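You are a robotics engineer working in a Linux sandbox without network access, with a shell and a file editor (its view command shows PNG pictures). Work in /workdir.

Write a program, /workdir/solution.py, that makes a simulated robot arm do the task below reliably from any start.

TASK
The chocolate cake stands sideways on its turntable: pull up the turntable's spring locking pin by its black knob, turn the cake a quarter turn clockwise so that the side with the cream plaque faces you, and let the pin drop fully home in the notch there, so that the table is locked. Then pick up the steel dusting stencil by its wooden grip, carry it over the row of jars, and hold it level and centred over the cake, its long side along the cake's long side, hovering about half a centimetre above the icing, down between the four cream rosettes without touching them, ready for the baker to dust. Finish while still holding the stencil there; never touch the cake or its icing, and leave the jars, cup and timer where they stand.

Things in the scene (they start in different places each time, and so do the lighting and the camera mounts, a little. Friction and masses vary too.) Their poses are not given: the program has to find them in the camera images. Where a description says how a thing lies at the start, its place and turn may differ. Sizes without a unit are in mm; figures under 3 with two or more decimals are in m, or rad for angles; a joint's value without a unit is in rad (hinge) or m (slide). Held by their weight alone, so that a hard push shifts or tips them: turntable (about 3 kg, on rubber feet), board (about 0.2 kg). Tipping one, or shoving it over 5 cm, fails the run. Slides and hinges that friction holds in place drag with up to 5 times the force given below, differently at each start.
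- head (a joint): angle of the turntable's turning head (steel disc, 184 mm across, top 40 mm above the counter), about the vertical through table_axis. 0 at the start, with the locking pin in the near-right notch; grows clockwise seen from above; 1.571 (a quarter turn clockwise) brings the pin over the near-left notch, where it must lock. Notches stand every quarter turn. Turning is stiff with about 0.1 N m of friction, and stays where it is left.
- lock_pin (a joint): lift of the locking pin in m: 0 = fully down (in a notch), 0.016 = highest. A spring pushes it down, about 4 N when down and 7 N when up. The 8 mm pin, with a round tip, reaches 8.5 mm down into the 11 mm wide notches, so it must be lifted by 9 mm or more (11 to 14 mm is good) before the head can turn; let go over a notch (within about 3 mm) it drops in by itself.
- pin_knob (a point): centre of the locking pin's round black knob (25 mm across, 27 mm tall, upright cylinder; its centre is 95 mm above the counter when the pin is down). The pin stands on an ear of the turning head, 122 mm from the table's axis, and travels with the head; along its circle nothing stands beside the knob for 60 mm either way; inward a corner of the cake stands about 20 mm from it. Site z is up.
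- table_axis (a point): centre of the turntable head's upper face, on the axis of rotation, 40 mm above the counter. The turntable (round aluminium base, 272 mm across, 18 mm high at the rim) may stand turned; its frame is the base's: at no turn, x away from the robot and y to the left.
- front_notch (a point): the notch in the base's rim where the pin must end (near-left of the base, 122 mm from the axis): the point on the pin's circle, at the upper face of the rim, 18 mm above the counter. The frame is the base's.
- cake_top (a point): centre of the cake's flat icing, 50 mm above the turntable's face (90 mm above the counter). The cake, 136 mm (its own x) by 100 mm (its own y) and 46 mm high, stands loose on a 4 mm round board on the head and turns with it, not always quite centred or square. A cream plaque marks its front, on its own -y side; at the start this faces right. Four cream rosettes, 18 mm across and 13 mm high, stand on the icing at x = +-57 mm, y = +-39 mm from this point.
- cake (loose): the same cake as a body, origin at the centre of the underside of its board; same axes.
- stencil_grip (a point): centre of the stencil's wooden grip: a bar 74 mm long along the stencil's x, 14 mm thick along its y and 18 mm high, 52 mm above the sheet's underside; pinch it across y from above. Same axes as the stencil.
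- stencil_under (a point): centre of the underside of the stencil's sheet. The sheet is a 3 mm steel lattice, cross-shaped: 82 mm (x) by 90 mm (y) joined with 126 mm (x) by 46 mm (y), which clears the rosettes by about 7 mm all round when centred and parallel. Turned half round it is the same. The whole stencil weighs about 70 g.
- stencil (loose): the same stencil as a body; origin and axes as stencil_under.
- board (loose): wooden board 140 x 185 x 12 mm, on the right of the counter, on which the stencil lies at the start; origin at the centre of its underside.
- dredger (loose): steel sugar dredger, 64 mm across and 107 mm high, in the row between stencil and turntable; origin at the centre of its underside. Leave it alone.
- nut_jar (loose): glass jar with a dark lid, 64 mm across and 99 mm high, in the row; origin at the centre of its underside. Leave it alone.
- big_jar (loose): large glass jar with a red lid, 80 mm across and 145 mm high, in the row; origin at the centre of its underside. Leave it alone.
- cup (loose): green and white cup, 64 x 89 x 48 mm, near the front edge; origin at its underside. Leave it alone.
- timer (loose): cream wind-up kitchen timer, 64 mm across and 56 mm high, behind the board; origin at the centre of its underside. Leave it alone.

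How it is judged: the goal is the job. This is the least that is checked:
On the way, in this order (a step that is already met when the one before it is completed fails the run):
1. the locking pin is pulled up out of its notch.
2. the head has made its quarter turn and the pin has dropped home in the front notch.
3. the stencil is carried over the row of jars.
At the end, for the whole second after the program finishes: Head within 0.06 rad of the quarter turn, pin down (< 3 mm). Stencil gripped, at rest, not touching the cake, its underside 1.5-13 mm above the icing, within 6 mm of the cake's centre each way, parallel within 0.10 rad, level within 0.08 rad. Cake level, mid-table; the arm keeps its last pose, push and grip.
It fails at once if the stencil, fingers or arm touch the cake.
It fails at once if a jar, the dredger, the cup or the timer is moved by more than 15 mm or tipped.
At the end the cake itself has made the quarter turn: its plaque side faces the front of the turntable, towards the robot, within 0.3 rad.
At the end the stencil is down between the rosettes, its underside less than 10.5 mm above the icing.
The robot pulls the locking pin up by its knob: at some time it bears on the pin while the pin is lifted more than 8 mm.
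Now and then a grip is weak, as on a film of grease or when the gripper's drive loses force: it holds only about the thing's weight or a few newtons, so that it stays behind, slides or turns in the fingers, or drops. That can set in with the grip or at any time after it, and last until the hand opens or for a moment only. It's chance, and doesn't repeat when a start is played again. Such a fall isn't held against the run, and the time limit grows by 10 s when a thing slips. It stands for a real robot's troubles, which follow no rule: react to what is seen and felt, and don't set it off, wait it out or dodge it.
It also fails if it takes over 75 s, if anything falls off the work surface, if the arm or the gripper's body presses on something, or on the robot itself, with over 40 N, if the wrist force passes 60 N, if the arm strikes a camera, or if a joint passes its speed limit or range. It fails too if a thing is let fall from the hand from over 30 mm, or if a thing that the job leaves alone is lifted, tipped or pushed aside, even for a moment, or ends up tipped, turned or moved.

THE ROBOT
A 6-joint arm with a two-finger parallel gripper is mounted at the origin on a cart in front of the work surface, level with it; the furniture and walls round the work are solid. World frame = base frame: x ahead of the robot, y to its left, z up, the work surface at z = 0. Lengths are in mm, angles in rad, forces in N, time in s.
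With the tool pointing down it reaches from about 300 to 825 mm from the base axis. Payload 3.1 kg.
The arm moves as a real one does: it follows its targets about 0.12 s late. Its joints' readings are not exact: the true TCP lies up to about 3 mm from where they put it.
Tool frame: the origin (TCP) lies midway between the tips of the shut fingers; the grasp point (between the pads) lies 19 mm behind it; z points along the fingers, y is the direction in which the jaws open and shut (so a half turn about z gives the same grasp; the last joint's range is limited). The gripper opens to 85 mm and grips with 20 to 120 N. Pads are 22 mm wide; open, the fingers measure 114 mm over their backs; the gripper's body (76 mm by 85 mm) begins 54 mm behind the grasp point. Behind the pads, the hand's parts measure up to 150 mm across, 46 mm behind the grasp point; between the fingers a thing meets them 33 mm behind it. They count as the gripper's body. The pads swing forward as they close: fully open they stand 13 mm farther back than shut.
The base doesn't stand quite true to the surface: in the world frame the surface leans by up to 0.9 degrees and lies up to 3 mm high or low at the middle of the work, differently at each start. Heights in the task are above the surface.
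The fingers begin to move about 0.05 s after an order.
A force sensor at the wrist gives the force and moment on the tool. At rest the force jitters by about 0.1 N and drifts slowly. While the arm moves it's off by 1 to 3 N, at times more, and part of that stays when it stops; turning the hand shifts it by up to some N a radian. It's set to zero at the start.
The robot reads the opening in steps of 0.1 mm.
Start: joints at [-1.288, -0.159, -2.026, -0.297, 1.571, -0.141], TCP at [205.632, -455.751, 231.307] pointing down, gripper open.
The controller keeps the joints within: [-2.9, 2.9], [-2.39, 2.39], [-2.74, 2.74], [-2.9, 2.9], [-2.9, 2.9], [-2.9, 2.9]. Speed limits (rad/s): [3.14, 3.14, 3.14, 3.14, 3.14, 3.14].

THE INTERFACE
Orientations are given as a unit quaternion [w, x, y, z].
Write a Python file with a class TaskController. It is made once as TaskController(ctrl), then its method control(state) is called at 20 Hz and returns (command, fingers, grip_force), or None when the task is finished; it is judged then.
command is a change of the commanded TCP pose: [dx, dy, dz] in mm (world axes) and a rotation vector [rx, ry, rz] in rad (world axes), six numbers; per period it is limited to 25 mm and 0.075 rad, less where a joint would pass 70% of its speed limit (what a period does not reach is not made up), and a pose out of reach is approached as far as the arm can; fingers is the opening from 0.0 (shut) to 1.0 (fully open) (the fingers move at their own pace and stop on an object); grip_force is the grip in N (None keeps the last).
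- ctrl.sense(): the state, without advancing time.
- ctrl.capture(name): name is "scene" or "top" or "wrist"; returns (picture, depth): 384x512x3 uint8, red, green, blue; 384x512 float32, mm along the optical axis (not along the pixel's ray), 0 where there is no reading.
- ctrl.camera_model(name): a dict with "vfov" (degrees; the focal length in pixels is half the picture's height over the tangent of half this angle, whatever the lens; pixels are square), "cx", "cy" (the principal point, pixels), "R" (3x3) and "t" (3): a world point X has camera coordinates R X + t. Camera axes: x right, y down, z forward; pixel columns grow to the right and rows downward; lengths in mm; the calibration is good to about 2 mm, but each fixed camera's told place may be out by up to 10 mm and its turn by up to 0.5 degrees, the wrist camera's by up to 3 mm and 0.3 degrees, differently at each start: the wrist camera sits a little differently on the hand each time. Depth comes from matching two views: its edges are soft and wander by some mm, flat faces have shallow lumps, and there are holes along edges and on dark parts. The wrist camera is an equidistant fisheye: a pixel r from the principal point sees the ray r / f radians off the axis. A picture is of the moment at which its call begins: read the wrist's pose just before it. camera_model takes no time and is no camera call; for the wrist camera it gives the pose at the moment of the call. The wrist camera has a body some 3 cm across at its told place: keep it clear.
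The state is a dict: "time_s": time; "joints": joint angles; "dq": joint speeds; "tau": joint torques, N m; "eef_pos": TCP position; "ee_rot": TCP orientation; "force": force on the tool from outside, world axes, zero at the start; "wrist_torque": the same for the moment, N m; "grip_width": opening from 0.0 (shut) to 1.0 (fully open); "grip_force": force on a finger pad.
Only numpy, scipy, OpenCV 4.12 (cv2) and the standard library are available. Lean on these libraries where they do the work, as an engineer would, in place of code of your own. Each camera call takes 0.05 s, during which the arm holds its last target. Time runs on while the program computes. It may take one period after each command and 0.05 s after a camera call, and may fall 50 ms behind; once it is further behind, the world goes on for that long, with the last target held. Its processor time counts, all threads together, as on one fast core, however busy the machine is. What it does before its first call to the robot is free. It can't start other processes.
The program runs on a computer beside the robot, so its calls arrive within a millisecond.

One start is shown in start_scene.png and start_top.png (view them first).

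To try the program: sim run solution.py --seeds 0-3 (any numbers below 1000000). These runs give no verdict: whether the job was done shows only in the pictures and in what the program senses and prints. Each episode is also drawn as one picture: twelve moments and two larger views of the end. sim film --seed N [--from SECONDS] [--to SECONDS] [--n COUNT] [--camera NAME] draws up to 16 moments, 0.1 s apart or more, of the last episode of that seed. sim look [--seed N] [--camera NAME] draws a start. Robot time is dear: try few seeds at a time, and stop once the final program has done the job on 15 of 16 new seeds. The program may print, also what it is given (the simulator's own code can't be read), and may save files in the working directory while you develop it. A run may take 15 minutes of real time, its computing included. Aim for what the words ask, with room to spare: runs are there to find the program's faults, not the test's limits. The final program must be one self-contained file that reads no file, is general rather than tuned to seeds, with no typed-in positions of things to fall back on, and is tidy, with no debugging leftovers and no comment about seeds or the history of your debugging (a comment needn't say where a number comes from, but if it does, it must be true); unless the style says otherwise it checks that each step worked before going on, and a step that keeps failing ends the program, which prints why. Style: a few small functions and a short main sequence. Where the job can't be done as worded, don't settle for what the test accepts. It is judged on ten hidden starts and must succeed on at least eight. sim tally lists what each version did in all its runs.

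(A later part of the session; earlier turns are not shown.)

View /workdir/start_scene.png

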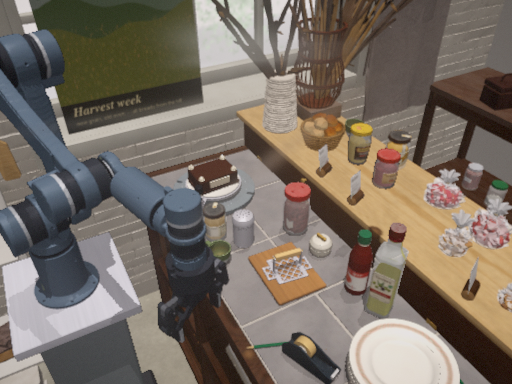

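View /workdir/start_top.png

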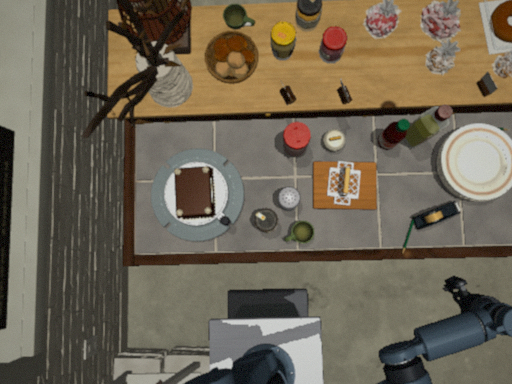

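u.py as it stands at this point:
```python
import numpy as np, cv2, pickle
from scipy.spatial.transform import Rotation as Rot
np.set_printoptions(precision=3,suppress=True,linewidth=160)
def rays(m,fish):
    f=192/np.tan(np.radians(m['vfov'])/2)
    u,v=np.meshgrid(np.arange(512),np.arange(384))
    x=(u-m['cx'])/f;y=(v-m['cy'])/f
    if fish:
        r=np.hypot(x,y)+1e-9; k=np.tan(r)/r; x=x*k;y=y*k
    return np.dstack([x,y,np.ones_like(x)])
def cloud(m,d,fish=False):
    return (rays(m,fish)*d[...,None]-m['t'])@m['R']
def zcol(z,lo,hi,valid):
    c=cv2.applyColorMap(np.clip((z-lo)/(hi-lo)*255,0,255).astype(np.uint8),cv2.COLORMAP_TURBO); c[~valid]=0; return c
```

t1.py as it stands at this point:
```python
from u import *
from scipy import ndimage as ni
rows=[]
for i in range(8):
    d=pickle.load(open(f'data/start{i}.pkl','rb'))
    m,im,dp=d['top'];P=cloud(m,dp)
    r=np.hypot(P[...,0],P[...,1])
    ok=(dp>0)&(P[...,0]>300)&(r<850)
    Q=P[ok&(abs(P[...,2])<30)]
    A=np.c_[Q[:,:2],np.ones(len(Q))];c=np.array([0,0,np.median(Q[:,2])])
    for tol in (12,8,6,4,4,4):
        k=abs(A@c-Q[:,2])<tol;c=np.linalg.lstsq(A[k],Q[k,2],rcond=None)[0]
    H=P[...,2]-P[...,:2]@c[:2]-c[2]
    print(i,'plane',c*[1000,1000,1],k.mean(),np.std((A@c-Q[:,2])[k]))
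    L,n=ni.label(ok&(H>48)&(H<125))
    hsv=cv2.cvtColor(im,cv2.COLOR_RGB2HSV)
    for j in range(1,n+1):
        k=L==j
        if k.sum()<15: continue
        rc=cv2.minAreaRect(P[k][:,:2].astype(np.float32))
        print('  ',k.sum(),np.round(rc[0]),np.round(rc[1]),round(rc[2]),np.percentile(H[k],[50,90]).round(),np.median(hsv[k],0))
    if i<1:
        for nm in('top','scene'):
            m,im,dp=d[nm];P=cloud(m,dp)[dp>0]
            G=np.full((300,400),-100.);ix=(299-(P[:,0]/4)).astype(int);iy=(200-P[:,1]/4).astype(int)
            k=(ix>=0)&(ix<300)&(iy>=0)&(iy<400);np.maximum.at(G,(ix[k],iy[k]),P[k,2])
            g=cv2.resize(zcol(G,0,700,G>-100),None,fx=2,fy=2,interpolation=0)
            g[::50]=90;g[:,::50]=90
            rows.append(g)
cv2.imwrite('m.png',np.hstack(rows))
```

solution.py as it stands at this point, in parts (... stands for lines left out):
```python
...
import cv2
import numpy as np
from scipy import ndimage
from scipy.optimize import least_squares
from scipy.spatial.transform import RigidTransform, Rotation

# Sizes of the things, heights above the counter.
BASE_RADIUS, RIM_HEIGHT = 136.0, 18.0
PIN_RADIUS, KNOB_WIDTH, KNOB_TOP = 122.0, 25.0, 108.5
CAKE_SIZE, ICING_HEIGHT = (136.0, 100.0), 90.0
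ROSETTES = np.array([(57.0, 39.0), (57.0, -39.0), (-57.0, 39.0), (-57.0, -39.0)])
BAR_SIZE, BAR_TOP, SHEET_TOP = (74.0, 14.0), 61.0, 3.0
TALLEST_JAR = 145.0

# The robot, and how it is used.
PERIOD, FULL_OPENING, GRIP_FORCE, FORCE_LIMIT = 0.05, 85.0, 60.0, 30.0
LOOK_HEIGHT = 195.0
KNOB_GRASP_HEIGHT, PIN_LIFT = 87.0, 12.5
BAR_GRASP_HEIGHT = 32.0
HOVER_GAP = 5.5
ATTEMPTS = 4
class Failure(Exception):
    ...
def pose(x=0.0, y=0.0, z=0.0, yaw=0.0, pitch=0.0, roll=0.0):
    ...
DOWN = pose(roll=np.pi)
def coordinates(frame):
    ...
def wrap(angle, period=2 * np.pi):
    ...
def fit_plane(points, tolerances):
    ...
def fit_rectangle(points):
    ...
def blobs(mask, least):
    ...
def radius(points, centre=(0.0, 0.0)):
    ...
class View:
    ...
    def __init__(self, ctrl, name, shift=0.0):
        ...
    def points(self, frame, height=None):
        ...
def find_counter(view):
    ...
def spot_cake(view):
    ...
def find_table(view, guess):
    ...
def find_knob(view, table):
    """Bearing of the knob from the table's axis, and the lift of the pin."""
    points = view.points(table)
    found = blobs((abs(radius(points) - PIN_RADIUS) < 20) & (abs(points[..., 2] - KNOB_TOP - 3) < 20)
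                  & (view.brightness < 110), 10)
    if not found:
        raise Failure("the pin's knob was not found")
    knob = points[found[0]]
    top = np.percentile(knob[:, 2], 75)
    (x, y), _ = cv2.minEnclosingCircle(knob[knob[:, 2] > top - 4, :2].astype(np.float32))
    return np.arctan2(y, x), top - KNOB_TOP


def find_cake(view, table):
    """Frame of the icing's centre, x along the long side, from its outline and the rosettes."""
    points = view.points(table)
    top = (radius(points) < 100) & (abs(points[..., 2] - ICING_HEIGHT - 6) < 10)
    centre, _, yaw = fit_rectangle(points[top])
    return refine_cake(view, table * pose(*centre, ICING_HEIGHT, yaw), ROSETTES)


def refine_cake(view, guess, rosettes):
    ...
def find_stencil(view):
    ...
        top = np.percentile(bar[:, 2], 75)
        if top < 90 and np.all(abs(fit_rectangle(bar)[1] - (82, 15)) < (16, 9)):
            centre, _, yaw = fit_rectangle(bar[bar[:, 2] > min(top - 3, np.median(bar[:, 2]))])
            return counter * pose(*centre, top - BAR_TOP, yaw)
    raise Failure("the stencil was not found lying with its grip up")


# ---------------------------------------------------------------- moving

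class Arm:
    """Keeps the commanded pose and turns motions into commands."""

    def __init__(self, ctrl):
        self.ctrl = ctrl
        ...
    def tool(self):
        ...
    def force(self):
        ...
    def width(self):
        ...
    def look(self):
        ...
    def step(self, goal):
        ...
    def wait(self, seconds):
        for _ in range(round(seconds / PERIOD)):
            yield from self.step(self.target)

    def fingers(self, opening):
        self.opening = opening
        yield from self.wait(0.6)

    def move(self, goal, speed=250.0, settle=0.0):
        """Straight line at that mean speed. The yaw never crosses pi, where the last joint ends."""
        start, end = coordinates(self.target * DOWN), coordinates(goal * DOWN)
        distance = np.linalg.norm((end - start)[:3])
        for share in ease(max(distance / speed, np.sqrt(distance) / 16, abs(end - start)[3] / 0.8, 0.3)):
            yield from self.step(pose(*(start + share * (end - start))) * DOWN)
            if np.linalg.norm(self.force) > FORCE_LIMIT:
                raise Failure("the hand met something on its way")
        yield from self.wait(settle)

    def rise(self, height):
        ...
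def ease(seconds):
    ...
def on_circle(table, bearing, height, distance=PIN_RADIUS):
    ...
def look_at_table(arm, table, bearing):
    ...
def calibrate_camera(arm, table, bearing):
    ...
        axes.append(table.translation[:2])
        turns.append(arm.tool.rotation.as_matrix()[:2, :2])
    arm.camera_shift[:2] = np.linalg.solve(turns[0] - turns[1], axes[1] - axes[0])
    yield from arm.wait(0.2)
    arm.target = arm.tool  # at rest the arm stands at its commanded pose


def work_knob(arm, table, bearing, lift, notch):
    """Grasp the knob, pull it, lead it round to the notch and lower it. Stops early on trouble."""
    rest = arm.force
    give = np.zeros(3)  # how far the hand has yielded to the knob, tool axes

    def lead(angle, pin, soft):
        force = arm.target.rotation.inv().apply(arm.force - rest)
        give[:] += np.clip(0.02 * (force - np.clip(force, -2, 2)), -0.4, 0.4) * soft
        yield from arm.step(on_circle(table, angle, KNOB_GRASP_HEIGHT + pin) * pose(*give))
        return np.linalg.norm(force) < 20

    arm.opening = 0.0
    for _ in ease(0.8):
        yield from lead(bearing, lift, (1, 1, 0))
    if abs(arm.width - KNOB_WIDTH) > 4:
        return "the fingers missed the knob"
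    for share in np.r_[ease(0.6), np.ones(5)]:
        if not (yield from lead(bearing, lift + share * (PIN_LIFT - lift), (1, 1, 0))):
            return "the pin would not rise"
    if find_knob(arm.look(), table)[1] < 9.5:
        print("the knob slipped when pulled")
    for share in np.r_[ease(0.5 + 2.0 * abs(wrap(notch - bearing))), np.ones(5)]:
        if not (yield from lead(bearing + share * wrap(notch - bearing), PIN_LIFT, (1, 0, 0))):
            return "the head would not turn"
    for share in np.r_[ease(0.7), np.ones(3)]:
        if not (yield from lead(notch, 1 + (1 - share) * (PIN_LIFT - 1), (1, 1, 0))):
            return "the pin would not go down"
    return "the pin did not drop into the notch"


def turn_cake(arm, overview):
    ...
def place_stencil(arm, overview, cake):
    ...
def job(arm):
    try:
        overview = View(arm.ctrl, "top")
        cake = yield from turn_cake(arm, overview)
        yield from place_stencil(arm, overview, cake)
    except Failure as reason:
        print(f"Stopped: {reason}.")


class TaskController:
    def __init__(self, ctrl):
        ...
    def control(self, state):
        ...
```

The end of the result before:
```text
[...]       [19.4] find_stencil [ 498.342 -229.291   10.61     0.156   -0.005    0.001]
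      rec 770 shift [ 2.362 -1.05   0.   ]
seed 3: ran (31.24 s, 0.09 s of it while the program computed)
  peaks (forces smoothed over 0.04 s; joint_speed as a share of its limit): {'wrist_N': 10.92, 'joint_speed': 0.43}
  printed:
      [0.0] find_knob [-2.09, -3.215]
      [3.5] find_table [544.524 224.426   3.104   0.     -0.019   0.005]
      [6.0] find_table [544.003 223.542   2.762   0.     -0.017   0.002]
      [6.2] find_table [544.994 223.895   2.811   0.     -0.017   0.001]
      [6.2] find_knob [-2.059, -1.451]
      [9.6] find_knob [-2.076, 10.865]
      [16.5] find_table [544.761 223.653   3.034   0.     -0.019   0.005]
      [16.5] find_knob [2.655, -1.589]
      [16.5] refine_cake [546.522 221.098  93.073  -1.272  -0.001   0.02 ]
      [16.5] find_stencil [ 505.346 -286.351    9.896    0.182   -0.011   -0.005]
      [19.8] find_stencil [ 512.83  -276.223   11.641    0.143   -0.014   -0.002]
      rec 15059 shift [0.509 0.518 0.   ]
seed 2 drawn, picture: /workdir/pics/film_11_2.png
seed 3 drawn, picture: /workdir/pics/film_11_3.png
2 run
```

```bash
cd /workdir; cat >> u.py <<'E'
import solution as S
class Fake:
    def __init__(s,sh): s.sh=sh
    def camera_model(s,n): return s.sh[1]
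    def capture(s,n): return s.sh[2],s.sh[3]
def tool(st): return S.RigidTransform.from_components(st['eef_pos'],Rot.from_quat(st['ee_rot'],scalar_first=True))
def view(sh,shift=np.zeros(3)): return S.View(Fake(sh),sh[4],tool(sh[0]).rotation.apply(shift))
def load(k): return pickle.load(open(f'data/r_{k}.pkl','rb'))
def plog(log,a,b,n=3):
    for st,T in log[::n]:
        if a<=st['time_s']<=b:
            R=T[:3,:3];print(round(st['time_s'],2),st['eef_pos'].round(1),(R.T@(st['eef_pos']-T[:3,3])).round(1),'F',(R.T@st['force']).round(1),round(st['grip_width']*85,1),round(st['grip_force'],1))
E
python3 -c "
from u import *
sh,log,shift=load(770)
plog(log,7.5,15,3)
plog(log,20.5,22.5,3)
rows=[]
for s in [sh[4]]+sh[-5:]:
    v=view(s,shift);P=v.points(tool(s[0])*S.DOWN)
    rows.append(cv2.resize(np.hstack([s[2][80:340,150:420,::-1],zcol(np.nan_to_num(P[...,2]),-60,40,s[3]>0)[80:340,150:420]]),None,fx=1.8,fy=1.8,interpolation=0))
cv2.imwrite('m.png',np.hstack([np.vstack(rows[:3]),np.vstack(rows[3:])]))
"
```

View /workdir/m.png

View /workdir/pics/film_11_2.png

```text
7.55 [443.3 109.4  93.1] [ 0.1 -0.1 -3.8] F [0.2 0.2 0.1] 44.9 0.0
7.7 [443.3 109.2  90. ] [ 0.1  0.1 -0.6] F [ 0.1 -0.2  0.1] 44.9 0.0
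7.85 [443.4 109.2  89.6] [ 0.1  0.1 -0.3] F [-0.2 -0.1  0. ] 44.9 0.0
8.0 [443.3 109.2  89.4] [-0.   0.  -0.1] F [-0.  -0.  -0.1] 31.7 0.0
8.15 [443.4 109.5  89.6] [ 0.3  0.  -0.3] F [-4.  -2.1 -7. ] 22.2 58.8
8.3 [443.4 109.4  89.6] [ 0.4  0.1 -0.3] F [-4.1 -2.5 -7. ] 22.2 58.8
8.45 [443.4 109.5  89.6] [ 0.5  0.1 -0.3] F [-4.1 -2.2 -6.8] 22.2 58.8
8.6 [443.4 109.5  89.6] [ 0.6  0.1 -0.3] F [-4.1 -2.2 -6.8] 22.2 58.8
8.75 [443.3 109.4  89.6] [0.7 0.  0.6] F [-3.2 -1.8 -7.6] 22.2 58.9
8.9 [443.3 109.4  89.6] [0.7 0.  4.4] F [-2.4 -1.5 -6.2] 22.2 58.8
9.05 [442.1 109.7  91.4] [-0.4 -0.9  7.3] F [12.4  3.1  4.1] 22.2 58.9
9.2 [441.7 109.9  95.3] [-1.4 -1.3  6.3] F [15.1  1.8  5.9] 22.2 59.0
9.35 [441.8 109.9  97.6] [-2.  -1.3  4.3] F [13.4  1.2  5.7] 22.2 59.0
9.5 [441.9 109.9  97.8] [-2.5 -1.2  4.1] F [11.5  0.2  6.1] 22.2 59.0
9.7 [442.1 109.9  97.9] [-2.9 -0.3  3.9] F [ 9.4 -0.9  5.9] 22.2 59.0
9.85 [442.  110.1  97.9] [-3.2  1.9  3.9] F [8.  1.2 6. ] 22.2 59.0
10.0 [441.2 111.7  97.6] [-3.1  4.1  4.3] F [3.3 0.5 5.2] 22.2 59.1
10.15 [439.7 114.3  98. ] [-2.8  6.4  3.8] F [-1.6  0.1  5.6] 22.2 59.2
10.3 [437.8 118.1  98.9] [-1.9  8.9  2.9] F [-9.  -0.3  6.4] 22.2 59.2
10.45 [434.4 123.9  98.8] [-1.4 10.2  3. ] F [-8.7 -0.9  6.1] 22.2 59.2
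10.6 [430.7 131.   99. ] [-1.  11.4  2.8] F [-8.  -0.8  6.2] 22.2 59.2
10.75 [427.1 139.7  99.1] [-0.6 12.1  2.7] F [-7.4 -0.4  6.2] 22.2 59.1
10.9 [423.7 149.7  99.3] [-0.3 12.6  2.6] F [-6.5  0.6  5.1] 22.2 59.1
11.05 [420.6 160.5 100. ] [-0.9 13.   1.9] F [ 4.2 -0.9  5.5] 22.2 59.1
11.2 [419.  171.4 100.9] [-1.2 14.   1.1] F [ 7.2 -1.6  5.9] 22.2 59.1
11.35 [418.5 183.1 100.7] [-1.4 14.7  1.3] F [ 5.2 -1.4  7.1] 22.2 59.1
11.5 [419.2 195.  100.4] [-1.5 15.1  1.7] F [ 4.4 -2.4  6.8] 22.2 59.2
11.65 [421.  206.9 100.1] [-1.6 15.2  2. ] F [ 3.6 -2.2  6.6] 22.2 59.2
11.8 [424.  218.4  99.9] [-1.6 15.1  2.3] F [ 1.2 -2.1  5.6] 22.2 59.3
11.95 [428.1 229.4  99.9] [-1.6 14.7  2.4] F [ 0.3 -2.5  4.8] 22.2 59.2
12.1 [432.9 239.6 100. ] [-1.6 13.9  2.4] F [-2.  -2.2  6.5] 22.2 59.3
12.25 [438.4 248.7 100.3] [-1.6 12.7  2.3] F [-2.7 -1.6  6.5] 22.2 59.2
12.4 [444.  256.6 100.5] [-1.6 11.5  2.1] F [-4.9 -1.6  5.7] 22.2 59.2
12.55 [449.4 263.2 100.6] [-1.6 10.3  2.1] F [-3.9 -1.   6.5] 22.2 59.2
12.7 [454.3 268.5 100.8] [-1.6  8.9  2. ] F [-4.1 -1.1  5.7] 22.2 59.2
12.85 [458.6 272.6 100.9] [-1.5  7.4  2. ] F [-5.2 -2.1  5.8] 22.2 59.2
13.0 [462.5 275.9 101.4] [-1.4  5.2  1.5] F [-5.4 -0.8  6.4] 22.2 59.2
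13.15 [464.8 277.9 101.4] [-1.3  3.5  1.6] F [-4.7 -1.1  6.2] 22.2 59.1
13.3 [466.2 278.9 101.6] [-1.2  1.8  1.3] F [-5.8 -0.8  6.3] 22.2 59.1
13.45 [466.6 279.2 101.8] [-1.   1.4  1.2] F [-5.1 -0.3  6.5] 22.2 59.1
13.6 [466.6 279.2 101.7] [-0.8  1.3 -0. ] F [-4.9 -0.4  6.3] 22.2 59.1
13.75 [466.5 279.2 100.6] [-0.7  1.4 -2.1] F [-4.2 -2.6  6.2] 22.2 59.2
13.9 [467.1 279.6  98.2] [-0.5  0.7 -3.4] F [-5.7  0.2  5.1] 22.2 59.3
14.05 [468.2 280.4  95.8] [-0.3 -0.6 -3.7] F [-6.4  1.9  4.7] 22.2 59.3
14.2 [468.9 280.9  94. ] [-0.  -1.5 -2.5] F [-6.5  2.8  4.4] 22.2 59.4
14.35 [469.2 281.2  93.6] [ 0.1 -1.9 -2.1] F [-6.   2.8  4.4] 22.2 59.4
14.5 [472.4 279.3  95.8] [ 3.6 -3.3 -4.3] F [ 0.5 -0.4 -1.7] 35.4 0.0
14.65 [471.2 277.8  93.9] [ 4.  -1.5 -2.3] F [-0.2 -0.  -0.2] 44.9 0.0
14.8 [469.5 278.8  92.8] [ 2.3 -0.7 -1.3] F [-0.1  0.2 -0.1] 44.9 0.0
14.95 [468.4 279.7  92.2] [ 0.9 -0.3  0.6] F [-0.   0.3 -0.3] 44.9 0.0
20.53 [ 498.2 -228.8   42.7] [ 0.1 -0.5 -0.1] F [-0.  -0.1  0.3] 40.0 0.0
20.68 [ 498.4 -229.1   42.7] [ 0.2 -0.2 -0.1] F [ 0.  -0.1 -0.1] 40.0 0.0
20.83 [ 498.4 -229.2   42.7] [ 0.2 -0.2 -0.1] F [-0.1 -0.  -0. ] 34.1 0.0
20.98 [ 498.6 -229.1   43. ] [ 0.4 -0.2 -0.3] F [1.7 1.  0.5] 12.9 62.2
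21.13 [ 498.6 -229.1   42.9] [ 0.4 -0.2 -0.3] F [-0.   0.1 -1.2] 12.9 61.5
21.28 [ 498.6 -229.1   42.9] [ 0.4 -0.2 -0.3] F [ 0.1 -0.1 -1.1] 12.9 61.5
21.48 [ 498.6 -229.1   42.9] [ 0.4 -0.2  2.8] F [ 0.1 -0.1 -1.1] 12.9 61.5
21.63 [ 497.7 -228.6   42.9] [-0.4 -0.8  9.5] F [-0.3 -0.1 -0.5] 12.9 61.4
21.78 [ 496.1 -227.6   47.7] [-1.8 -2.1  9.5] F [-0.1  0.2  0.7] 12.9 61.2
21.93 [ 495.6 -227.5   53. ] [-2.2 -2.3  4.6] F [-0.1  0.2  0.7] 12.9 61.2
22.08 [ 496.9 -228.3   55.8] [-1.1 -1.3  1.8] F [0.2 0.1 0.5] 12.9 61.2
22.28 [ 497.7 -228.8   56.9] [-0.4 -0.7  3. ] F [-0.1 -0.1  0.5] 12.9 61.2
22.43 [ 497.5 -228.7   59.3] [-0.5 -0.8 12.1] F [-0.2 -0.   1.1] 12.9 61.2
```

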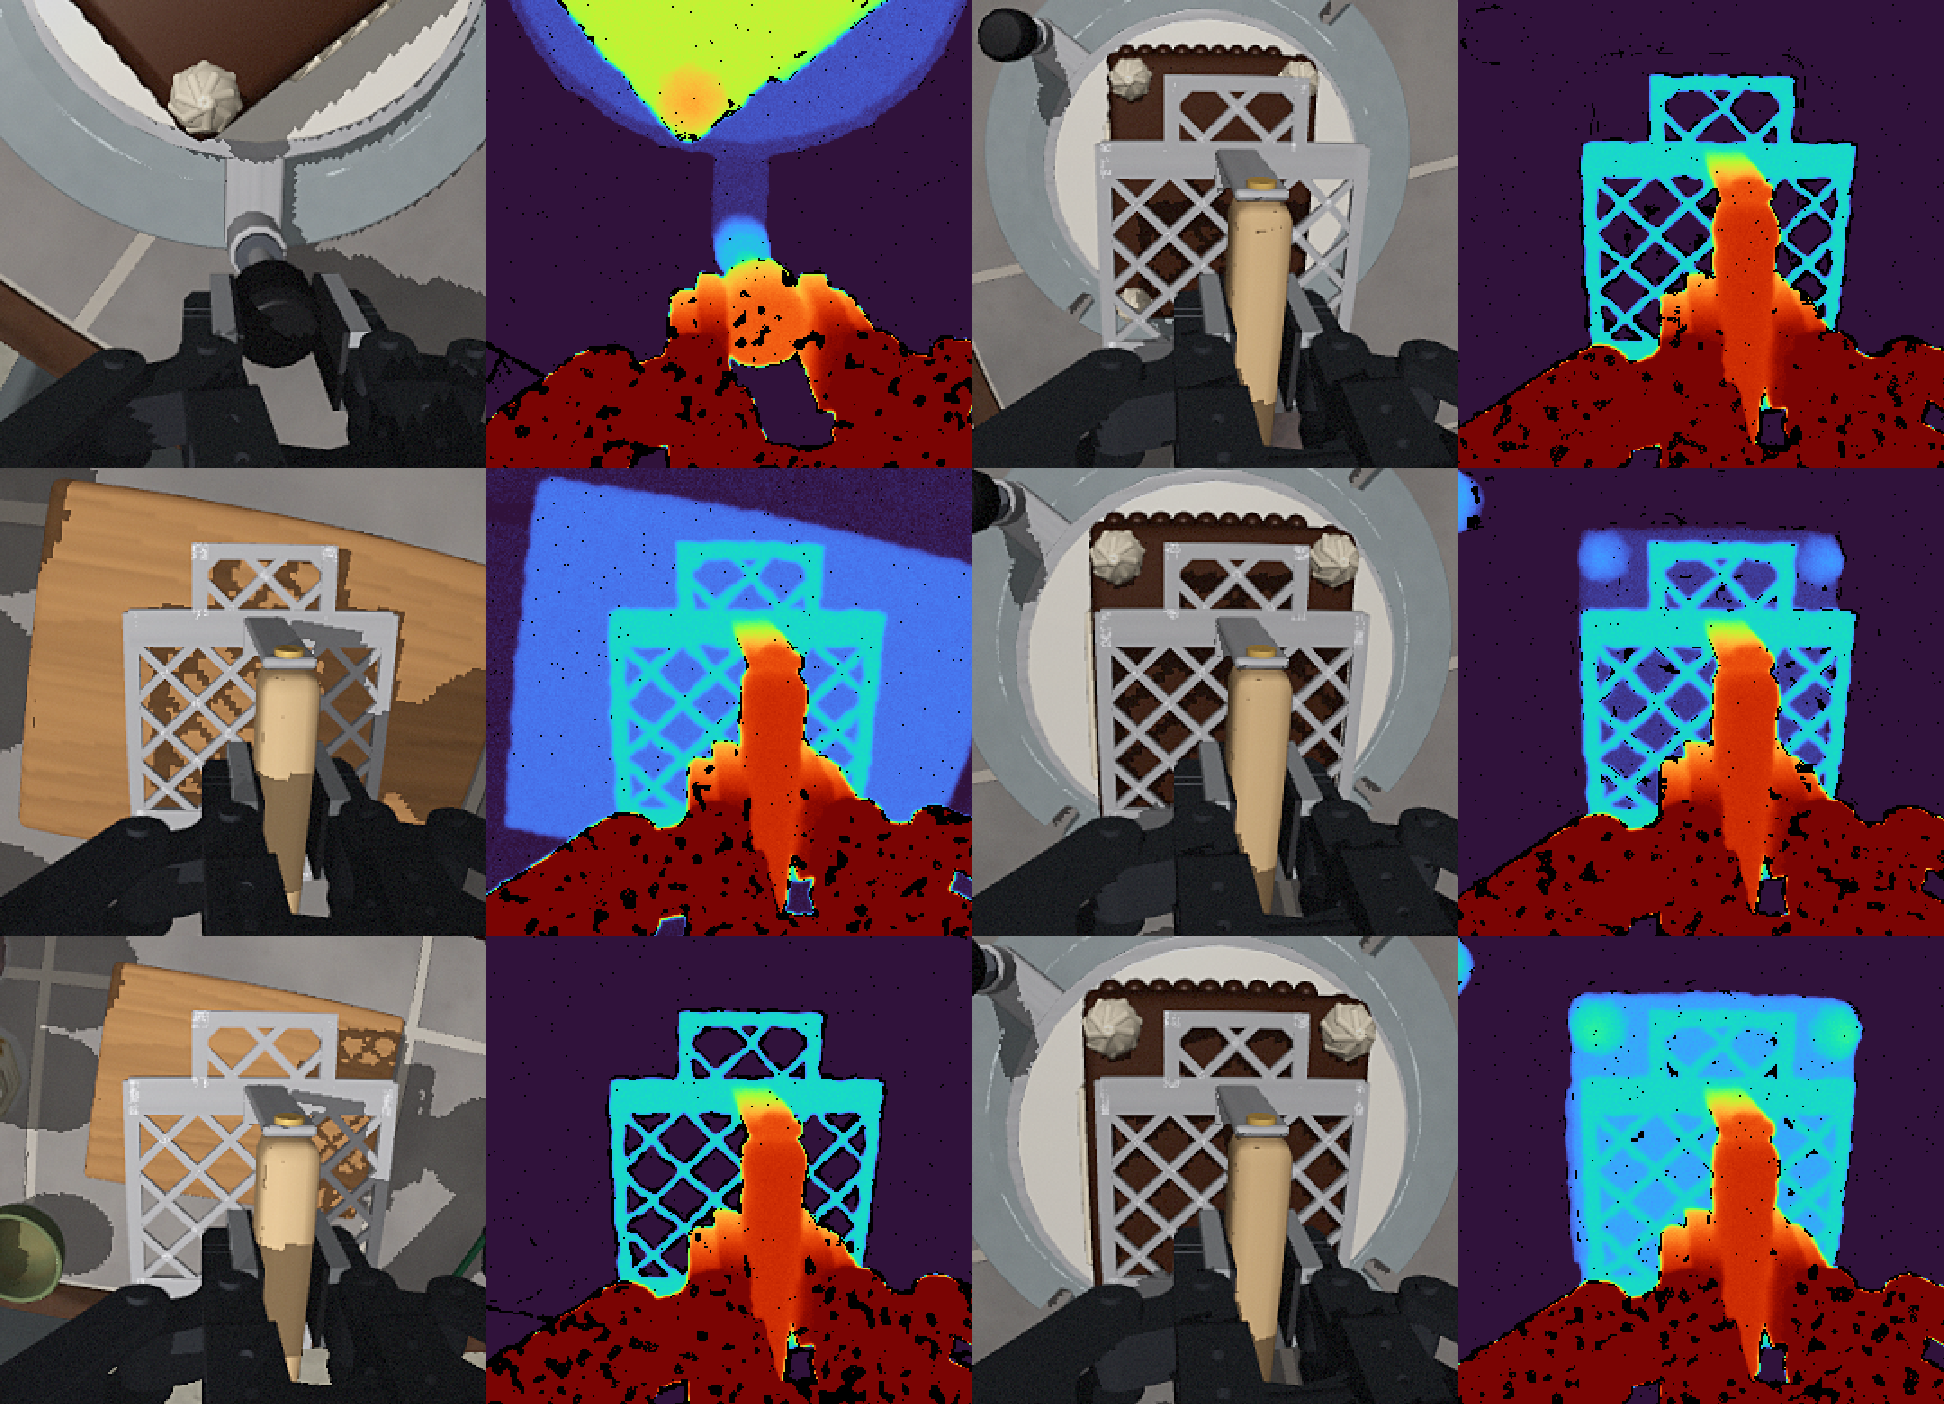

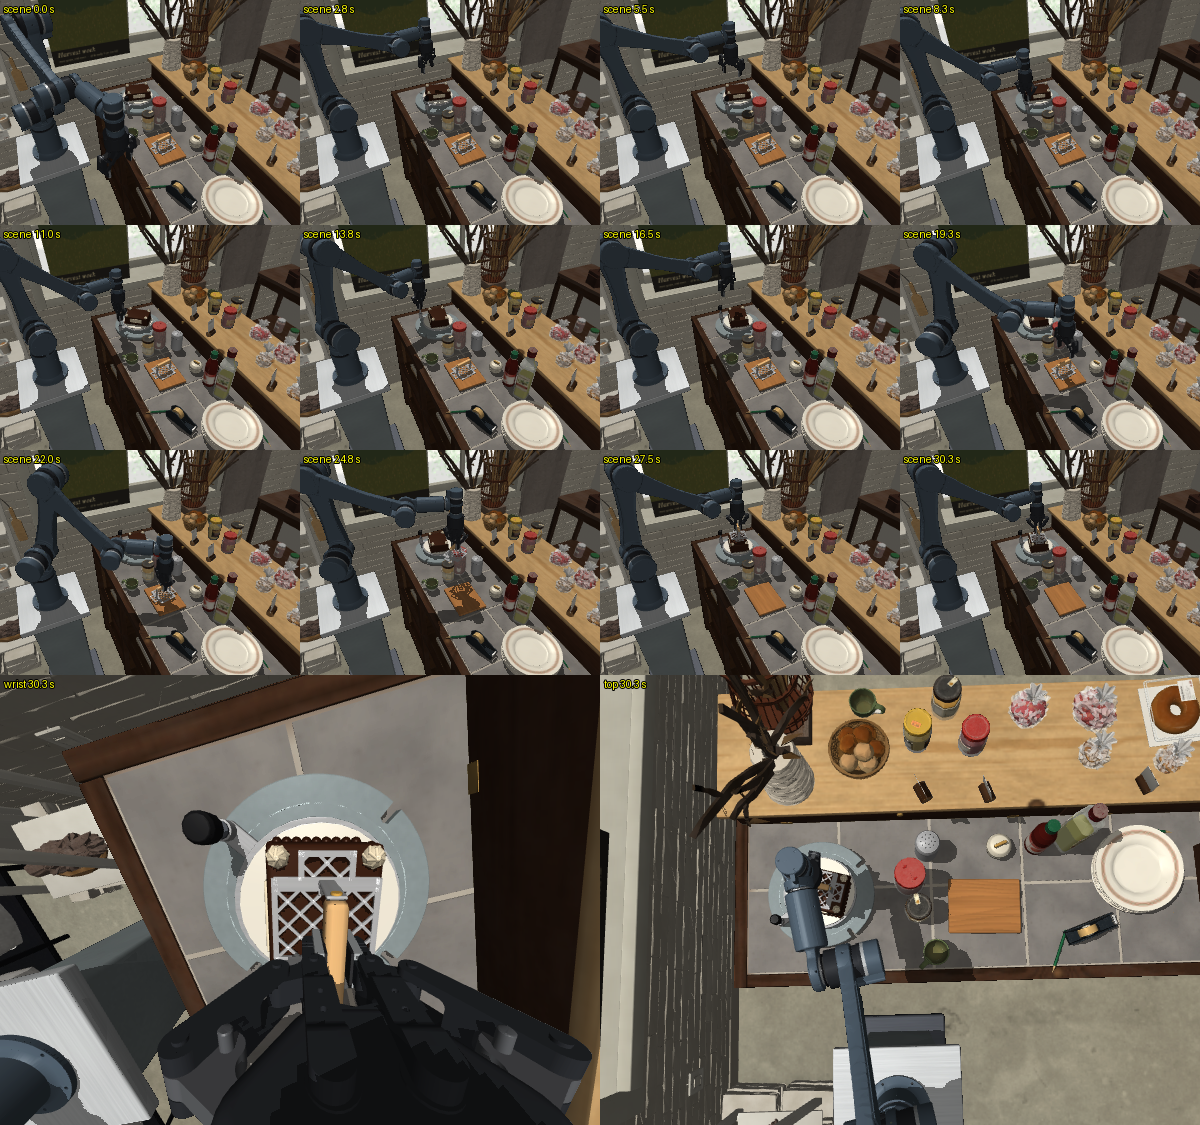

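```bash
cd /workdir; cat > ed.py <<'E'
import re
s=open('solution.py').read()
def rep(a,b):
    global s
    assert s.count(a)==1,(a,s.count(a)); s=s.replace(a,b)
def section(a,b,new):
    global s
    i=s.index(a);j=s.index(b,i);s=s[:i]+new+s[j:]
def save(): open('solution.py','w').write(s)
E
cat > e1.py <<'E'
from ed import *
section('BAR_SIZE, BAR_TOP','# ----','''BAR_LENGTH, BAR_WIDTH, BAR_TOP = 74.0, 14.0, 61.0  # the stencil's grip, above the sheet's underside
SHEET_LENGTH, SHEET_TOP = 126.0, 3.0
TALLEST_JAR = 145.0

# The robot, and how it is used.
PERIOD, FULL_OPENING, GRIP_FORCE, FORCE_LIMIT = 0.05, 85.0, 60.0, 30.0
YAW_LIMIT = 2.0  # keeps the last joint inside its range
LOOK_HEIGHT = TALLEST_JAR + 50
KNOB_GRASP_HEIGHT, PIN_LIFT = 87.0, 12.5
BAR_GRASP_HEIGHT = 32.0
CARRY_HEIGHT = TALLEST_JAR + BAR_GRASP_HEIGHT + 40
APPROACH_GAP, HOVER_GAP = 20.0, 5.5
ATTEMPTS = 4


class Failure(Exception):
    """The job cannot go on; the message says why."""


class Setback(Failure):
    """A grasp went wrong in a way that a new grasp can mend."""


''')
section('def find_cake','# ---------------------------------------------------------------- moving','''def find_held_knob(view, hand):
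    """Height of the knob's top above the finger tips."""
    points = view.points(hand)
    top = points[(radius(points) < 7) & (abs(points[..., 2] - 15) < 20), 2]
    if len(top) < 10:
        raise Setback("the knob is not between the fingers")
    return np.median(top)


def find_cake(view, table):
    """Frame of the icing's centre, x along the long side, from its outline and the rosettes."""
    points = view.points(table)
    found = blobs((radius(points) < 100) & (abs(points[..., 2] - ICING_HEIGHT - 6) < 10), 2000)
    if not found:
        raise Failure("the cake was not found on the turntable")
    centre, _, yaw = fit_rectangle(points[found[0]])
    return refine_cake(view, table * pose(*centre, ICING_HEIGHT, yaw), ROSETTES)


def refine_cake(view, guess, rosettes):
    """Correct the cake's frame by the height of the icing and the places of those rosettes."""
    points = view.points(guess)
    icing = ndimage.binary_erosion(np.all(abs(points) < (62, 42, 4.5), axis=-1), iterations=2)
    if icing.sum() < 50:
        raise Failure("the icing is not where it was expected")
    frame = guess * pose(z=np.median(points[icing, 2]))
    heights, flat = view.points(frame)[..., 2], view.points(frame, 3.0)
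    cream = (view.saturation < 90) & (view.brightness > 60) & (abs(heights - 9) < 8)
    seen = []
    for place in rosettes:
        found = blobs(cream & (radius(flat, place) < 14), 100)
        if not found:
            raise Failure("a rosette is not where it was expected")
        seen.append(flat[ndimage.binary_fill_holes(found[0]), :2].mean(axis=0))
    seen, model = np.array(seen) @ (1, 1j), rosettes @ (1, 1j)
    yaw = np.angle(np.vdot(model - model.mean(), seen - seen.mean()))
    centre = seen.mean() - model.mean() * np.exp(1j * yaw)
    return frame * pose(centre.real, centre.imag, yaw=yaw)


def fit_ridge(points):
    """Frame whose x axis runs along the top of a bar that lies roughly along x."""
    run, rise, x, z = cv2.fitLine(points[:, ::2].astype(np.float32), cv2.DIST_WELSCH, 0, 0.01, 0.001).ravel()
    return pose(z=z - x * rise / run, pitch=-np.arctan(rise / run))


def find_stencil(view):
    """Level frame under the stencil's grip where it lies, or None if no such bar is in view."""
    counter = find_counter(view)
    points = view.points(counter)
    for blob in blobs(points[..., 2] > 48, 50):
        centre, size, yaw = fit_rectangle(points[blob])
        if (np.all(abs(size - (84, 16)) < (18, 10)) and np.percentile(points[blob, 2], 90) < 95
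                and np.median(view.saturation[blob]) > 60):
            frame = pose(*centre, yaw=yaw)
            frame *= fit_ridge(frame.inv().apply(points[blob]))
            bar = frame.inv().apply(points[blob])
            top = frame.apply(bar[bar[:, 2] > -2])
            centre, _, yaw = fit_rectangle(top)
            return counter * pose(*centre, np.median(top[:, 2]) - BAR_TOP, yaw)
    return None


def find_held_stencil(view, hand):
    """Frame of the stencil in the hand's frame, from the top and the near end of its grip."""
    points = view.points(hand)
    between = np.all(abs(points - (12, 0, 25)) < (42, 3.5, 32), axis=-1)
    wood = points[between & (view.saturation > 50) & (view.brightness > 50)]
    if len(wood) < 200:
        raise Setback("the stencil is not between the fingers")
    ridge = fit_ridge(wood)
    wood = ridge.inv().apply(wood)
    end = np.percentile(wood[abs(wood[:, 2]) < 3, 0], 99.5)
    return ridge * pose(end - BAR_LENGTH / 2, 0, -BAR_TOP)


def refine_sheet(view, guess):
    """Correct the frame of the stencil, held in the air, by the face and the edges of its sheet."""
    points = view.points(guess * pose(z=SHEET_TOP))
    x, y, z = np.moveaxis(points, -1, 0)
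    steel = (abs(z) < 3.5) & (view.saturation < 70)
    wide, tab = steel & (abs(x) < 40) & (abs(y) < 52), steel & (abs(x - 57) < 13) & (abs(y) < 20)
    if min(wide.sum(), tab.sum()) < 200:
        raise Setback("the stencil's sheet is not where its grip puts it")
    face = ndimage.binary_erosion(wide | tab)
    return guess * pose(np.percentile(x[tab], 99) - SHEET_LENGTH / 2,
                        np.mean(np.percentile(y[wide], (0.5, 99.5))), np.median(z[face]))


''')
section('    @property\n    def force','    @property\n    def width','''    @property
    def hand(self):
        """The tool's frame with z up."""
        return self.tool * DOWN

    @property
    def force(self):
        return np.array(self.state["force"])

''')
section('    def move(','def ease','''    def glide(self, goal, speed):
        """Straight line at that mean speed. The yaw never crosses pi, where the last joint ends."""
        start, end = coordinates(self.target * DOWN), coordinates(goal * DOWN)
        distance, turn = np.linalg.norm((end - start)[:3]), np.linalg.norm((end - start)[3:])
        for share in ease(max(distance / speed, np.sqrt(distance) / 14, turn / 0.8, 0.2)):
            yield from self.step(pose(*(start + share * (end - start))) * DOWN)
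            if np.linalg.norm(self.force) > FORCE_LIMIT:
                raise Failure("the hand met something on its way")

    def move(self, goal, speed=250.0, settle=0.0):
        yield from self.glide(goal, speed)
        yield from self.wait(settle)

    def rise(self, height):
        yield from self.move(at_height(self.target, height), 120)

    def touch_down(self, goal):
        """Move down to the goal, but stop where something bears the load."""
        free = self.force[2]
        for command in self.move(goal, 35, settle=0.3):
            yield command
            if self.force[2] - free > 5:
                break


''')
rep('''def wrap(''','''def at_height(frame, height):
    return pose(z=height - frame.translation[2]) * frame


def half_turns(frame):
    """Those of the frame and its half-turned twin that the last joint can reach."""
    return [f for f in (frame, frame * pose(yaw=np.pi)) if abs(coordinates(f)[3]) < YAW_LIMIT]


def wrap(''')
section('def work_knob','def job','''def push_knob(arm, motion, trouble):
    """Run a motion with the knob in the hand, giving up before the turntable could be shoved."""
    for command in motion:
        yield command
        if np.linalg.norm(arm.force) > 22:
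            raise Setback(trouble)


def pull_pin(arm, lift):
    """Grip the knob, which stands at `lift`, and pull until the pin is seen clear of the notch."""
    yield from arm.fingers(0)
    if abs(arm.width - KNOB_WIDTH) > 7:
        raise Setback("the fingers missed the knob")
    seat = find_held_knob(arm.look(), arm.hand)
    home = arm.tool.translation[2] - lift
    yield from push_knob(arm, arm.move(pose(z=PIN_LIFT - lift) * arm.target, 20, settle=0.3), "the pin is stuck")
    for _ in range(ATTEMPTS):
        slide = seat - find_held_knob(arm.look(), arm.hand)
        lift = arm.tool.translation[2] - home - slide
        if slide > 3:
            raise Setback("the knob slipped in the fingers")
        if lift > PIN_LIFT - 2:
            return
        yield from push_knob(arm, arm.move(pose(z=1.5) * arm.target, settle=0.2), "the pin is stuck")
    raise Setback("the pin did not come up")


def swing(arm, table, start, end):
    """Follow the pin's circle from one bearing to another at the present height."""
    height, angle = (table.inv() * arm.target).translation[2], wrap(end - start)
    for share in ease(0.5 + 2.0 * abs(angle)):
        yield from arm.step(on_circle(table, start + share * angle, height))
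    yield from arm.wait(0.4)


def work_knob(arm, table, bearing, lift, notch):
    """Grasp the knob, pull it, lead it round to the notch and lower it."""
    arm.opening = KNOB_WIDTH + 20
    yield from arm.move(on_circle(table, bearing, KNOB_TOP + lift + 20), settle=0.2)
    yield from arm.move(on_circle(table, bearing, KNOB_GRASP_HEIGHT + lift), 60, settle=0.3)
    yield from pull_pin(arm, lift)
    yield from push_knob(arm, swing(arm, table, bearing, notch), "the head will not turn")
    lower = arm.move(on_circle(table, notch, KNOB_GRASP_HEIGHT), 18, settle=0.2)
    yield from push_knob(arm, lower, "the pin will not go down")


def turn_cake(arm, overview):
    """Make the quarter turn, see that the pin is home, and return the cake's frame."""
    table = spot_cake(overview)
    yield from calibrate_camera(arm, table, find_knob(overview, table)[0])
    view = arm.look()
    table = find_table(view, table)
    bearing, top_when_down = find_knob(view, table)
    notch, lift = bearing - np.pi / 2, 0.0
    cake_before = find_cake(view, table)
    for _ in range(ATTEMPTS):
        try:
            yield from work_knob(arm, table, bearing, lift, notch)
        except Setback as trouble:
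            print(f"Letting go of the knob: {trouble}.")
            yield from arm.move(arm.tool)
        yield from arm.fingers(KNOB_WIDTH + 20)
        yield from arm.rise(TALLEST_JAR)
        x, y, _ = (table.inv() * arm.target).translation
        arm.opening = FULL_OPENING
        view, table = yield from look_at_table(arm, table, np.arctan2(y, x))
        bearing, top = find_knob(view, table)
        lift = top - top_when_down
        if abs(wrap(bearing - notch)) < 0.05 and lift < 2.0:
            break
        print(f"The pin is {lift:.1f} mm up and {wrap(bearing - notch):.2f} rad from the notch.")
    else:
        raise Failure("the turntable could not be turned and locked")
    cake = find_cake(view, table)
    if abs(wrap(coordinates(cake_before.inv() * cake)[3] - np.pi / 2, np.pi)) > 0.15:
        raise Failure("the cake did not turn with the head")
    return cake


# ---------------------------------------------------------------- the stencil

def camera_clearance(arm, overview, stencil):
    """Distance from the wrist camera to the nearest thing if the stencil is grasped in that frame."""
    model = arm.ctrl.camera_model("wrist")
    mount = arm.hand.inv().apply(-np.transpose(model["R"]) @ model["t"])
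    points = overview.points(stencil * pose(z=BAR_GRASP_HEIGHT) * pose(*mount))
    points[..., 2] = np.minimum(points[..., 2], 0)  # the camera comes down from above
    return np.nanmin(np.linalg.norm(points, axis=-1))


def grasp_stencil(arm, overview, stencil):
    """Look closely at the stencil and shut the fingers on its grip; return where it lay."""
    stencil = max(half_turns(stencil),
                  key=lambda f: min(camera_clearance(arm, overview, f), 60) - abs(coordinates(f)[3]))
    arm.opening = FULL_OPENING
    yield from arm.move(at_height(stencil, LOOK_HEIGHT) * DOWN, settle=0.3)
    seen = find_stencil(arm.look())
    if seen is None:
        raise Failure("the wrist camera does not find the stencil")
    stencil = min(seen, seen * pose(yaw=np.pi), key=lambda f: (stencil.inv() * f).rotation.magnitude())
    arm.opening = BAR_WIDTH + 26
    yield from arm.move(stencil * pose(z=BAR_TOP + 15) * DOWN)
    yield from arm.move(stencil * pose(z=BAR_GRASP_HEIGHT) * DOWN, 70, settle=0.3)
    yield from arm.fingers(0)
    return stencil


def check_grip(view, arm, held):
    """Raise a Setback if the stencil no longer sits in the hand as it did."""
    moved = held.inv() * find_held_stencil(view, arm.hand)
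    along, _, down = abs(moved.apply((0, 0, BAR_TOP)) - (0, 0, BAR_TOP))
    if along > 4 or down > 1.5 or moved.rotation.magnitude() > 0.04:
        raise Setback("the stencil slipped in the fingers")


def watching(arm, held, motion):
    """Run a motion, feeling for the stencil at every step and looking at it at every fourth."""
    for count, command in enumerate(motion):
        yield command
        if abs(arm.width - BAR_WIDTH) > 5 or arm.state["grip_force"] < GRIP_FORCE / 4:
            raise Setback("the fingers have no firm hold of the stencil")
        if count % 4 == 3:
            check_grip(arm.look(), arm, held)


def carry(arm, cake, held):
    """Lift the stencil, cross the row of jars, and stop just above the rosettes."""
    above = cake * pose(z=APPROACH_GAP) * held.inv() * DOWN
    back = (arm.target.translation - above.translation)[:2]
    past_jars = pose(*(45 * back / np.linalg.norm(back))) * above  # the sheet is over the base here
    yield from arm.move(pose(z=15) * arm.target, 30)
    yield from arm.rise(CARRY_HEIGHT)
    yield from arm.move(at_height(past_jars, CARRY_HEIGHT), 200)
    yield from arm.move(pose(z=12) * above, 100)
    yield from arm.move(above, 30, settle=0.3)


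def hover(arm, cake, held):
    """Steer the sheet down between the rosettes, seeing it and the cake in the same picture."""
    for gap in (APPROACH_GAP, HOVER_GAP):
        for _ in range(ATTEMPTS + 1):
            view = arm.look()
            check_grip(view, arm, held)
            cake, sheet = refine_cake(view, cake, ROSETTES[:2]), refine_sheet(view, arm.hand * held)
            goal = cake * pose(z=gap)
            error = coordinates(goal.inv() * sheet)
            if np.all(abs(error) < (2.5, 2.5, 0.25 * gap, 0.04, 0.025, 0.025)):
                break
            yield from watching(arm, held, arm.move(goal * sheet.inv() * arm.tool, 18, settle=0.5))
        else:
            raise Failure(f"the stencil does not settle centred {gap} mm above the icing")
    print(f"Ready to dust: the stencil is {gap + error[2]:.1f} mm above the icing, "
          f"{np.hypot(*error[:2]):.1f} mm off centre.")


def set_down(arm, place):
    """Take the stencil, if it is still in the hand, back to where it lay, and open the fingers."""
    if radius(arm.target.translation, place.translation) > 20:
        yield from arm.rise(CARRY_HEIGHT)
        yield from arm.move(at_height(place, CARRY_HEIGHT) * DOWN, 200)
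    try:
        held = find_held_stencil(arm.look(), arm.hand)
        if (place.inv() * arm.hand * held).translation[2] > 40:
            yield from arm.move(place * pose(z=30) * held.inv() * DOWN, 150)
            held = find_held_stencil(arm.look(), arm.hand)
        yield from arm.touch_down(place * held.inv() * DOWN)
    except Setback:
        print("The stencil has left the hand.")
    yield from arm.fingers(BAR_WIDTH + 26)
    yield from arm.move(at_height(place, LOOK_HEIGHT) * DOWN)
    yield from arm.fingers(FULL_OPENING)


def present_stencil(arm, overview, cake):
    """Fetch the stencil and hold it over the cake; after a slip, set it down and grasp it anew."""
    stencil = find_stencil(overview)
    for _ in range(ATTEMPTS):
        if stencil is None:
            raise Failure("the stencil was not found lying free with its grip up")
        place = yield from grasp_stencil(arm, overview, stencil)
        cake = min(half_turns(cake), key=lambda f: abs(coordinates(f)[3] - coordinates(place)[3]))
        try:
            held = find_held_stencil(arm.look(), arm.hand)
            yield from watching(arm, held, carry(arm, cake, held))
            yield from hover(arm, cake, held)
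            return
        except Setback as trouble:
            print(f"Grasping the stencil again: {trouble}.")
        yield from set_down(arm, place)
        stencil = find_stencil(arm.look())
        if stencil is None:
            stencil = find_stencil(View(arm.ctrl, "top"))
    raise Failure("the stencil keeps slipping")


''')
rep("yield from place_stencil","yield from present_stencil")
rep('''from the table's axis, and the lift of the pin."""''','''from the table's axis, and the height of its top."""''')
rep("np.arctan2(y, x), top - KNOB_TOP","np.arctan2(y, x), top")
rep('''    def glide(self, goal, speed):''','''    def move(self, goal, speed=250.0, settle=0.0):''')
rep('''
    def move(self, goal, speed=250.0, settle=0.0):
        yield from self.glide(goal, speed)
''','')
save()
E
python3 e1.py; cat > t3.py <<'E'
from u import *
import time
C=S.coordinates
for i in range(8):
    d=pickle.load(open(f'data/start{i}.pkl','rb'));v=view((d['st'],)+d['top']+('top',))
    t=S.spot_cake(v);print(C(t),S.find_knob(v,t),C(S.find_stencil(v)))
for k in (770,15059):
    sh,log,shift=load(k);V=[view(s,shift) for s in sh];H=[tool(s[0])*S.DOWN for s in sh]
    t=S.find_table(V[3],S.spot_cake(V[0]));print(C(S.find_cake(V[3],t)));cake=S.find_cake(V[5],t);print(C(cake))
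    print(S.find_held_knob(V[4],H[4]),C(S.find_stencil(V[6])))
    for j in range(7,13):
        t0=time.time();h=S.find_held_stencil(view(sh[j],shift),H[j]);t1=time.time()-t0
        print(j,C(h),C(H[j].inv()*S.refine_sheet(V[j],H[j]*h)),round(t1,3))
        if j>10:
            c=S.refine_cake(V[j],cake,S.ROSETTES[:2]);print('   cake',C(cake.inv()*c),'err',C(c.inv()*S.refine_sheet(V[j],H[j]*h)))
    plog(log,log[-1][0]['time_s']-2.5,99,3)
E
python3 t3.py
```

```text
[520.628 203.306  10.376   0.      0.004   0.009] (np.float64(-2.1946383308846746), np.float64(104.98777543466849)) [ 536.678 -271.666   13.847   -0.485    0.008    0.006]
[524.79  225.795  -4.276   0.      0.012   0.004] (np.float64(-2.417454785356884), np.float64(108.42426422452763)) [ 448.329 -260.298    1.648    0.062    0.012    0.005]
[545.983 183.927   5.363   0.     -0.005   0.013] (np.float64(-2.4647728565520945), np.float64(104.48188658588356)) [ 501.129 -230.254    8.393    0.163   -0.007    0.013]
[541.939 214.623  -1.003   0.     -0.012  -0.002] (np.float64(-2.090093159915944), np.float64(105.28546303405892)) [ 507.166 -286.129    9.088    0.143   -0.011   -0.004]
[542.319 145.917  -9.997   0.      0.014  -0.002] (np.float64(-2.910941351788713), np.float64(106.74755799825562)) [ 445.716 -246.029   -1.33     0.019    0.014   -0.002]
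[550.606 151.101  -7.995   0.     -0.      0.013] (np.float64(-2.2415094864814273), np.float64(107.08180140114837)) [ 479.607 -339.696   -5.35    -1.531    0.013    0.001]
[558.707 220.096   5.46    0.      0.008  -0.002] (np.float64(-2.1761438514722626), np.float64(105.0366451733521)) [ 476.692 -279.704   15.042    0.183    0.008   -0.001]
[532.255 146.951  -0.907  -0.     -0.014   0.013] (np.float64(-2.8044505224082092), np.float64(109.04210342868782)) [ 486.226 -291.53     0.805   -0.206   -0.011    0.015]
[541.934 184.455  93.672  -0.231  -0.007   0.007]
[543.058 181.437  93.693   1.33   -0.008  -0.007]
19.860148136702563 [ 498.512 -229.263   10.269    0.156   -0.005    0.001]
7 [ -1.738   0.    -32.207   0.      0.019   0.   ] [ -0.301  -0.03  -32.248  -0.      0.019  -0.   ] 0.031
8 [ -1.683   0.    -32.194   0.      0.021   0.   ] [ -0.367  -0.332 -32.107  -0.      0.021  -0.   ] 0.029
9 [ -1.892   0.    -32.194   0.      0.019   0.   ] [ -0.826  -0.155 -31.946   0.      0.019   0.   ] 0.03
10 [ -2.119   0.    -32.165   0.      0.024   0.   ] [ -0.827  -0.05  -31.858  -0.      0.024  -0.   ] 0.029
11 [ -1.836   0.    -32.225   0.      0.022   0.   ] [ -0.647   0.047 -32.007  -0.      0.022  -0.   ] 0.03
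   cake [ 0.178  1.142 -0.339 -0.003  0.    -0.   ] err [-0.437 -1.087 22.538  0.004  0.022  0.003]
12 [ -1.849   0.    -32.212   0.      0.022   0.   ] [ -0.215   0.276 -32.171  -0.      0.022  -0.   ] 0.03
   cake [ 0.284  1.205 -0.29  -0.003  0.     0.   ] err [-0.426 -0.823  5.547  0.005  0.022  0.003]
26.58 [542.2 180.9 207.4] [ 0.  -0.2 -5.4] F [-0.3 -0.3  0.7] 12.9 61.2
26.73 [544.3 181.2 205.3] [  0.8   1.7 -18.3] F [-0.  -0.2 -0.6] 12.9 61.2
26.88 [543.6 181.2 189.1] [  0.5   1.  -20.7] F [-0.3 -0.2  1.4] 12.9 61.2
27.03 [543.6 181.1 170.7] [  0.3   0.9 -17.3] F [ 0.3 -0.6  0.9] 12.9 61.2
27.18 [543.4 181.1 155.3] [ 0.1  0.7 -7.6] F [-0.1 -0.1  1.2] 12.9 61.2
27.33 [543.  181.  148.5] [-0.1  0.3 -0.8] F [ 0.  -0.5  1. ] 12.9 61.2
27.48 [543.  181.4 148.2] [ 0.2  0.2 -0.5] F [-0.  -0.3  0.6] 12.9 61.2
27.63 [542.8 181.5 147.9] [ 0.3 -0.1 -0.3] F [-0.2 -0.3  0.7] 12.9 61.2
27.83 [542.8 181.3 147.7] [ 0.1 -0.  -2.2] F [-0.2 -0.4  0.3] 12.9 61.2
27.98 [542.7 181.3 145.5] [ 0.1 -0.1 -3.8] F [ 0.2 -0.   0.5] 12.9 61.2
28.13 [542.7 181.3 141.7] [ 0.  -0.2 -4.5] F [-0.5 -0.3  0.5] 12.9 61.2
28.28 [542.6 181.3 137.2] [-0.  -0.2 -3.8] F [-0.2 -0.2  0.4] 12.9 61.2
28.43 [542.6 181.3 133.4] [-0.  -0.2 -2. ] F [ 0.1 -0.1  0.6] 12.9 61.2
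28.58 [542.7 181.3 131.3] [-0.  -0.2 -0.1] F [ 0.  -0.1  0.7] 12.9 61.2
28.73 [542.8 181.3 131.1] [ 0.  -0.1  0.1] F [-0.  -0.   0.5] 12.9 61.2
28.88 [542.8 181.3 131.1] [ 0.  -0.1  0.1] F [ 0.  -0.2  0.5] 12.9 61.2
[545.308 226.89   92.788   0.305  -0.017  -0.004]
[546.566 221.072  93.069  -1.272  -0.004   0.017]
19.650727682801296 [ 513.009 -276.531   11.297    0.139   -0.014   -0.002]
7 [ -3.498   0.    -31.748   0.      0.029   0.   ] [ -1.499  -1.346 -31.625  -0.      0.029  -0.   ] 0.023
8 [ -3.59    0.    -31.679   0.      0.032   0.   ] [ -1.629  -1.534 -31.442   0.      0.032  -0.   ] 0.024
9 [ -3.653   0.    -31.683   0.      0.031   0.   ] [ -2.121  -1.331 -31.218   0.      0.031   0.   ] 0.028
10 [ -3.373   0.    -31.685   0.      0.028   0.   ] [ -2.077  -1.167 -31.253  -0.      0.028  -0.   ] 0.034
11 [ -3.402   0.    -31.678   0.      0.031   0.   ] [ -1.991  -1.203 -31.366  -0.      0.031   0.   ] 0.034
   cake [-0.047 -1.942 -0.407  0.001  0.     0.   ] err [-1.935  0.389 22.858 -0.002  0.035  0.005]
12 [ -3.564   0.    -31.662   0.      0.032   0.   ] [ -1.316  -1.198 -31.487  -0.      0.032   0.   ] 0.031
   cake [-0.034 -1.68  -0.451 -0.002  0.    -0.   ] err [-1.331 -0.005  6.016  0.002  0.036  0.005]
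27.49 [543.7 220.5 206.5] [-0.1  0.6 -4.5] F [-0.   0.6  1.3] 12.9 61.6
27.64 [546.6 221.3 205.6] [ -0.   -2.4 -17.1] F [0.  0.  0.1] 12.9 61.6
27.79 [545.9 221.  190.9] [ -0.1  -1.3 -19.6] F [0.2 0.6 0.9] 12.9 61.6
27.94 [545.7 221.  173.1] [ -0.1  -0.8 -17.3] F [-0.  -0.5  2. ] 12.9 61.6
28.09 [545.7 221.  157.4] [-0.1 -0.5 -9.8] F [0.4 0.1 1.7] 12.9 61.6
28.24 [545.2 220.9 148.2] [-0.1  0.2 -1.2] F [0.2 0.5 2.1] 12.9 61.6
28.39 [545.3 220.9 147.2] [-0.1  0.1 -0.1] F [-0.   0.3  1. ] 12.9 61.6
28.54 [545.2 220.7 146.9] [0.  0.3 0.1] F [-0.1  0.2  1.2] 12.9 61.6
28.74 [545.1 220.7 146.8] [ 0.   0.4 -0.9] F [-0.1  0.4  1.1] 12.9 61.6
28.89 [545.1 220.7 145.4] [-0.   0.4 -2.9] F [-0.3  0.3  1.2] 12.9 61.6
29.04 [545.1 220.7 142.1] [-0.   0.5 -4. ] F [-0.   0.3  1. ] 12.9 61.6
29.19 [545.1 220.7 137.7] [-0.   0.5 -3.8] F [-0.3  0.7  1.4] 12.9 61.6
29.34 [545.2 220.7 133.5] [-0.   0.6 -2.4] F [0.5 0.4 0.8] 12.9 61.6
29.49 [545.2 220.7 130.7] [-0.   0.6 -0.2] F [-0.2  0.3  1.1] 12.9 61.6
29.64 [545.3 220.8 130.1] [0.  0.5 0.5] F [-0.2  0.3  1.2] 12.9 61.6
29.79 [545.3 220.8 130.1] [-0.   0.5  0.4] F [-0.1  0.3  1.1] 12.9 61.6
```

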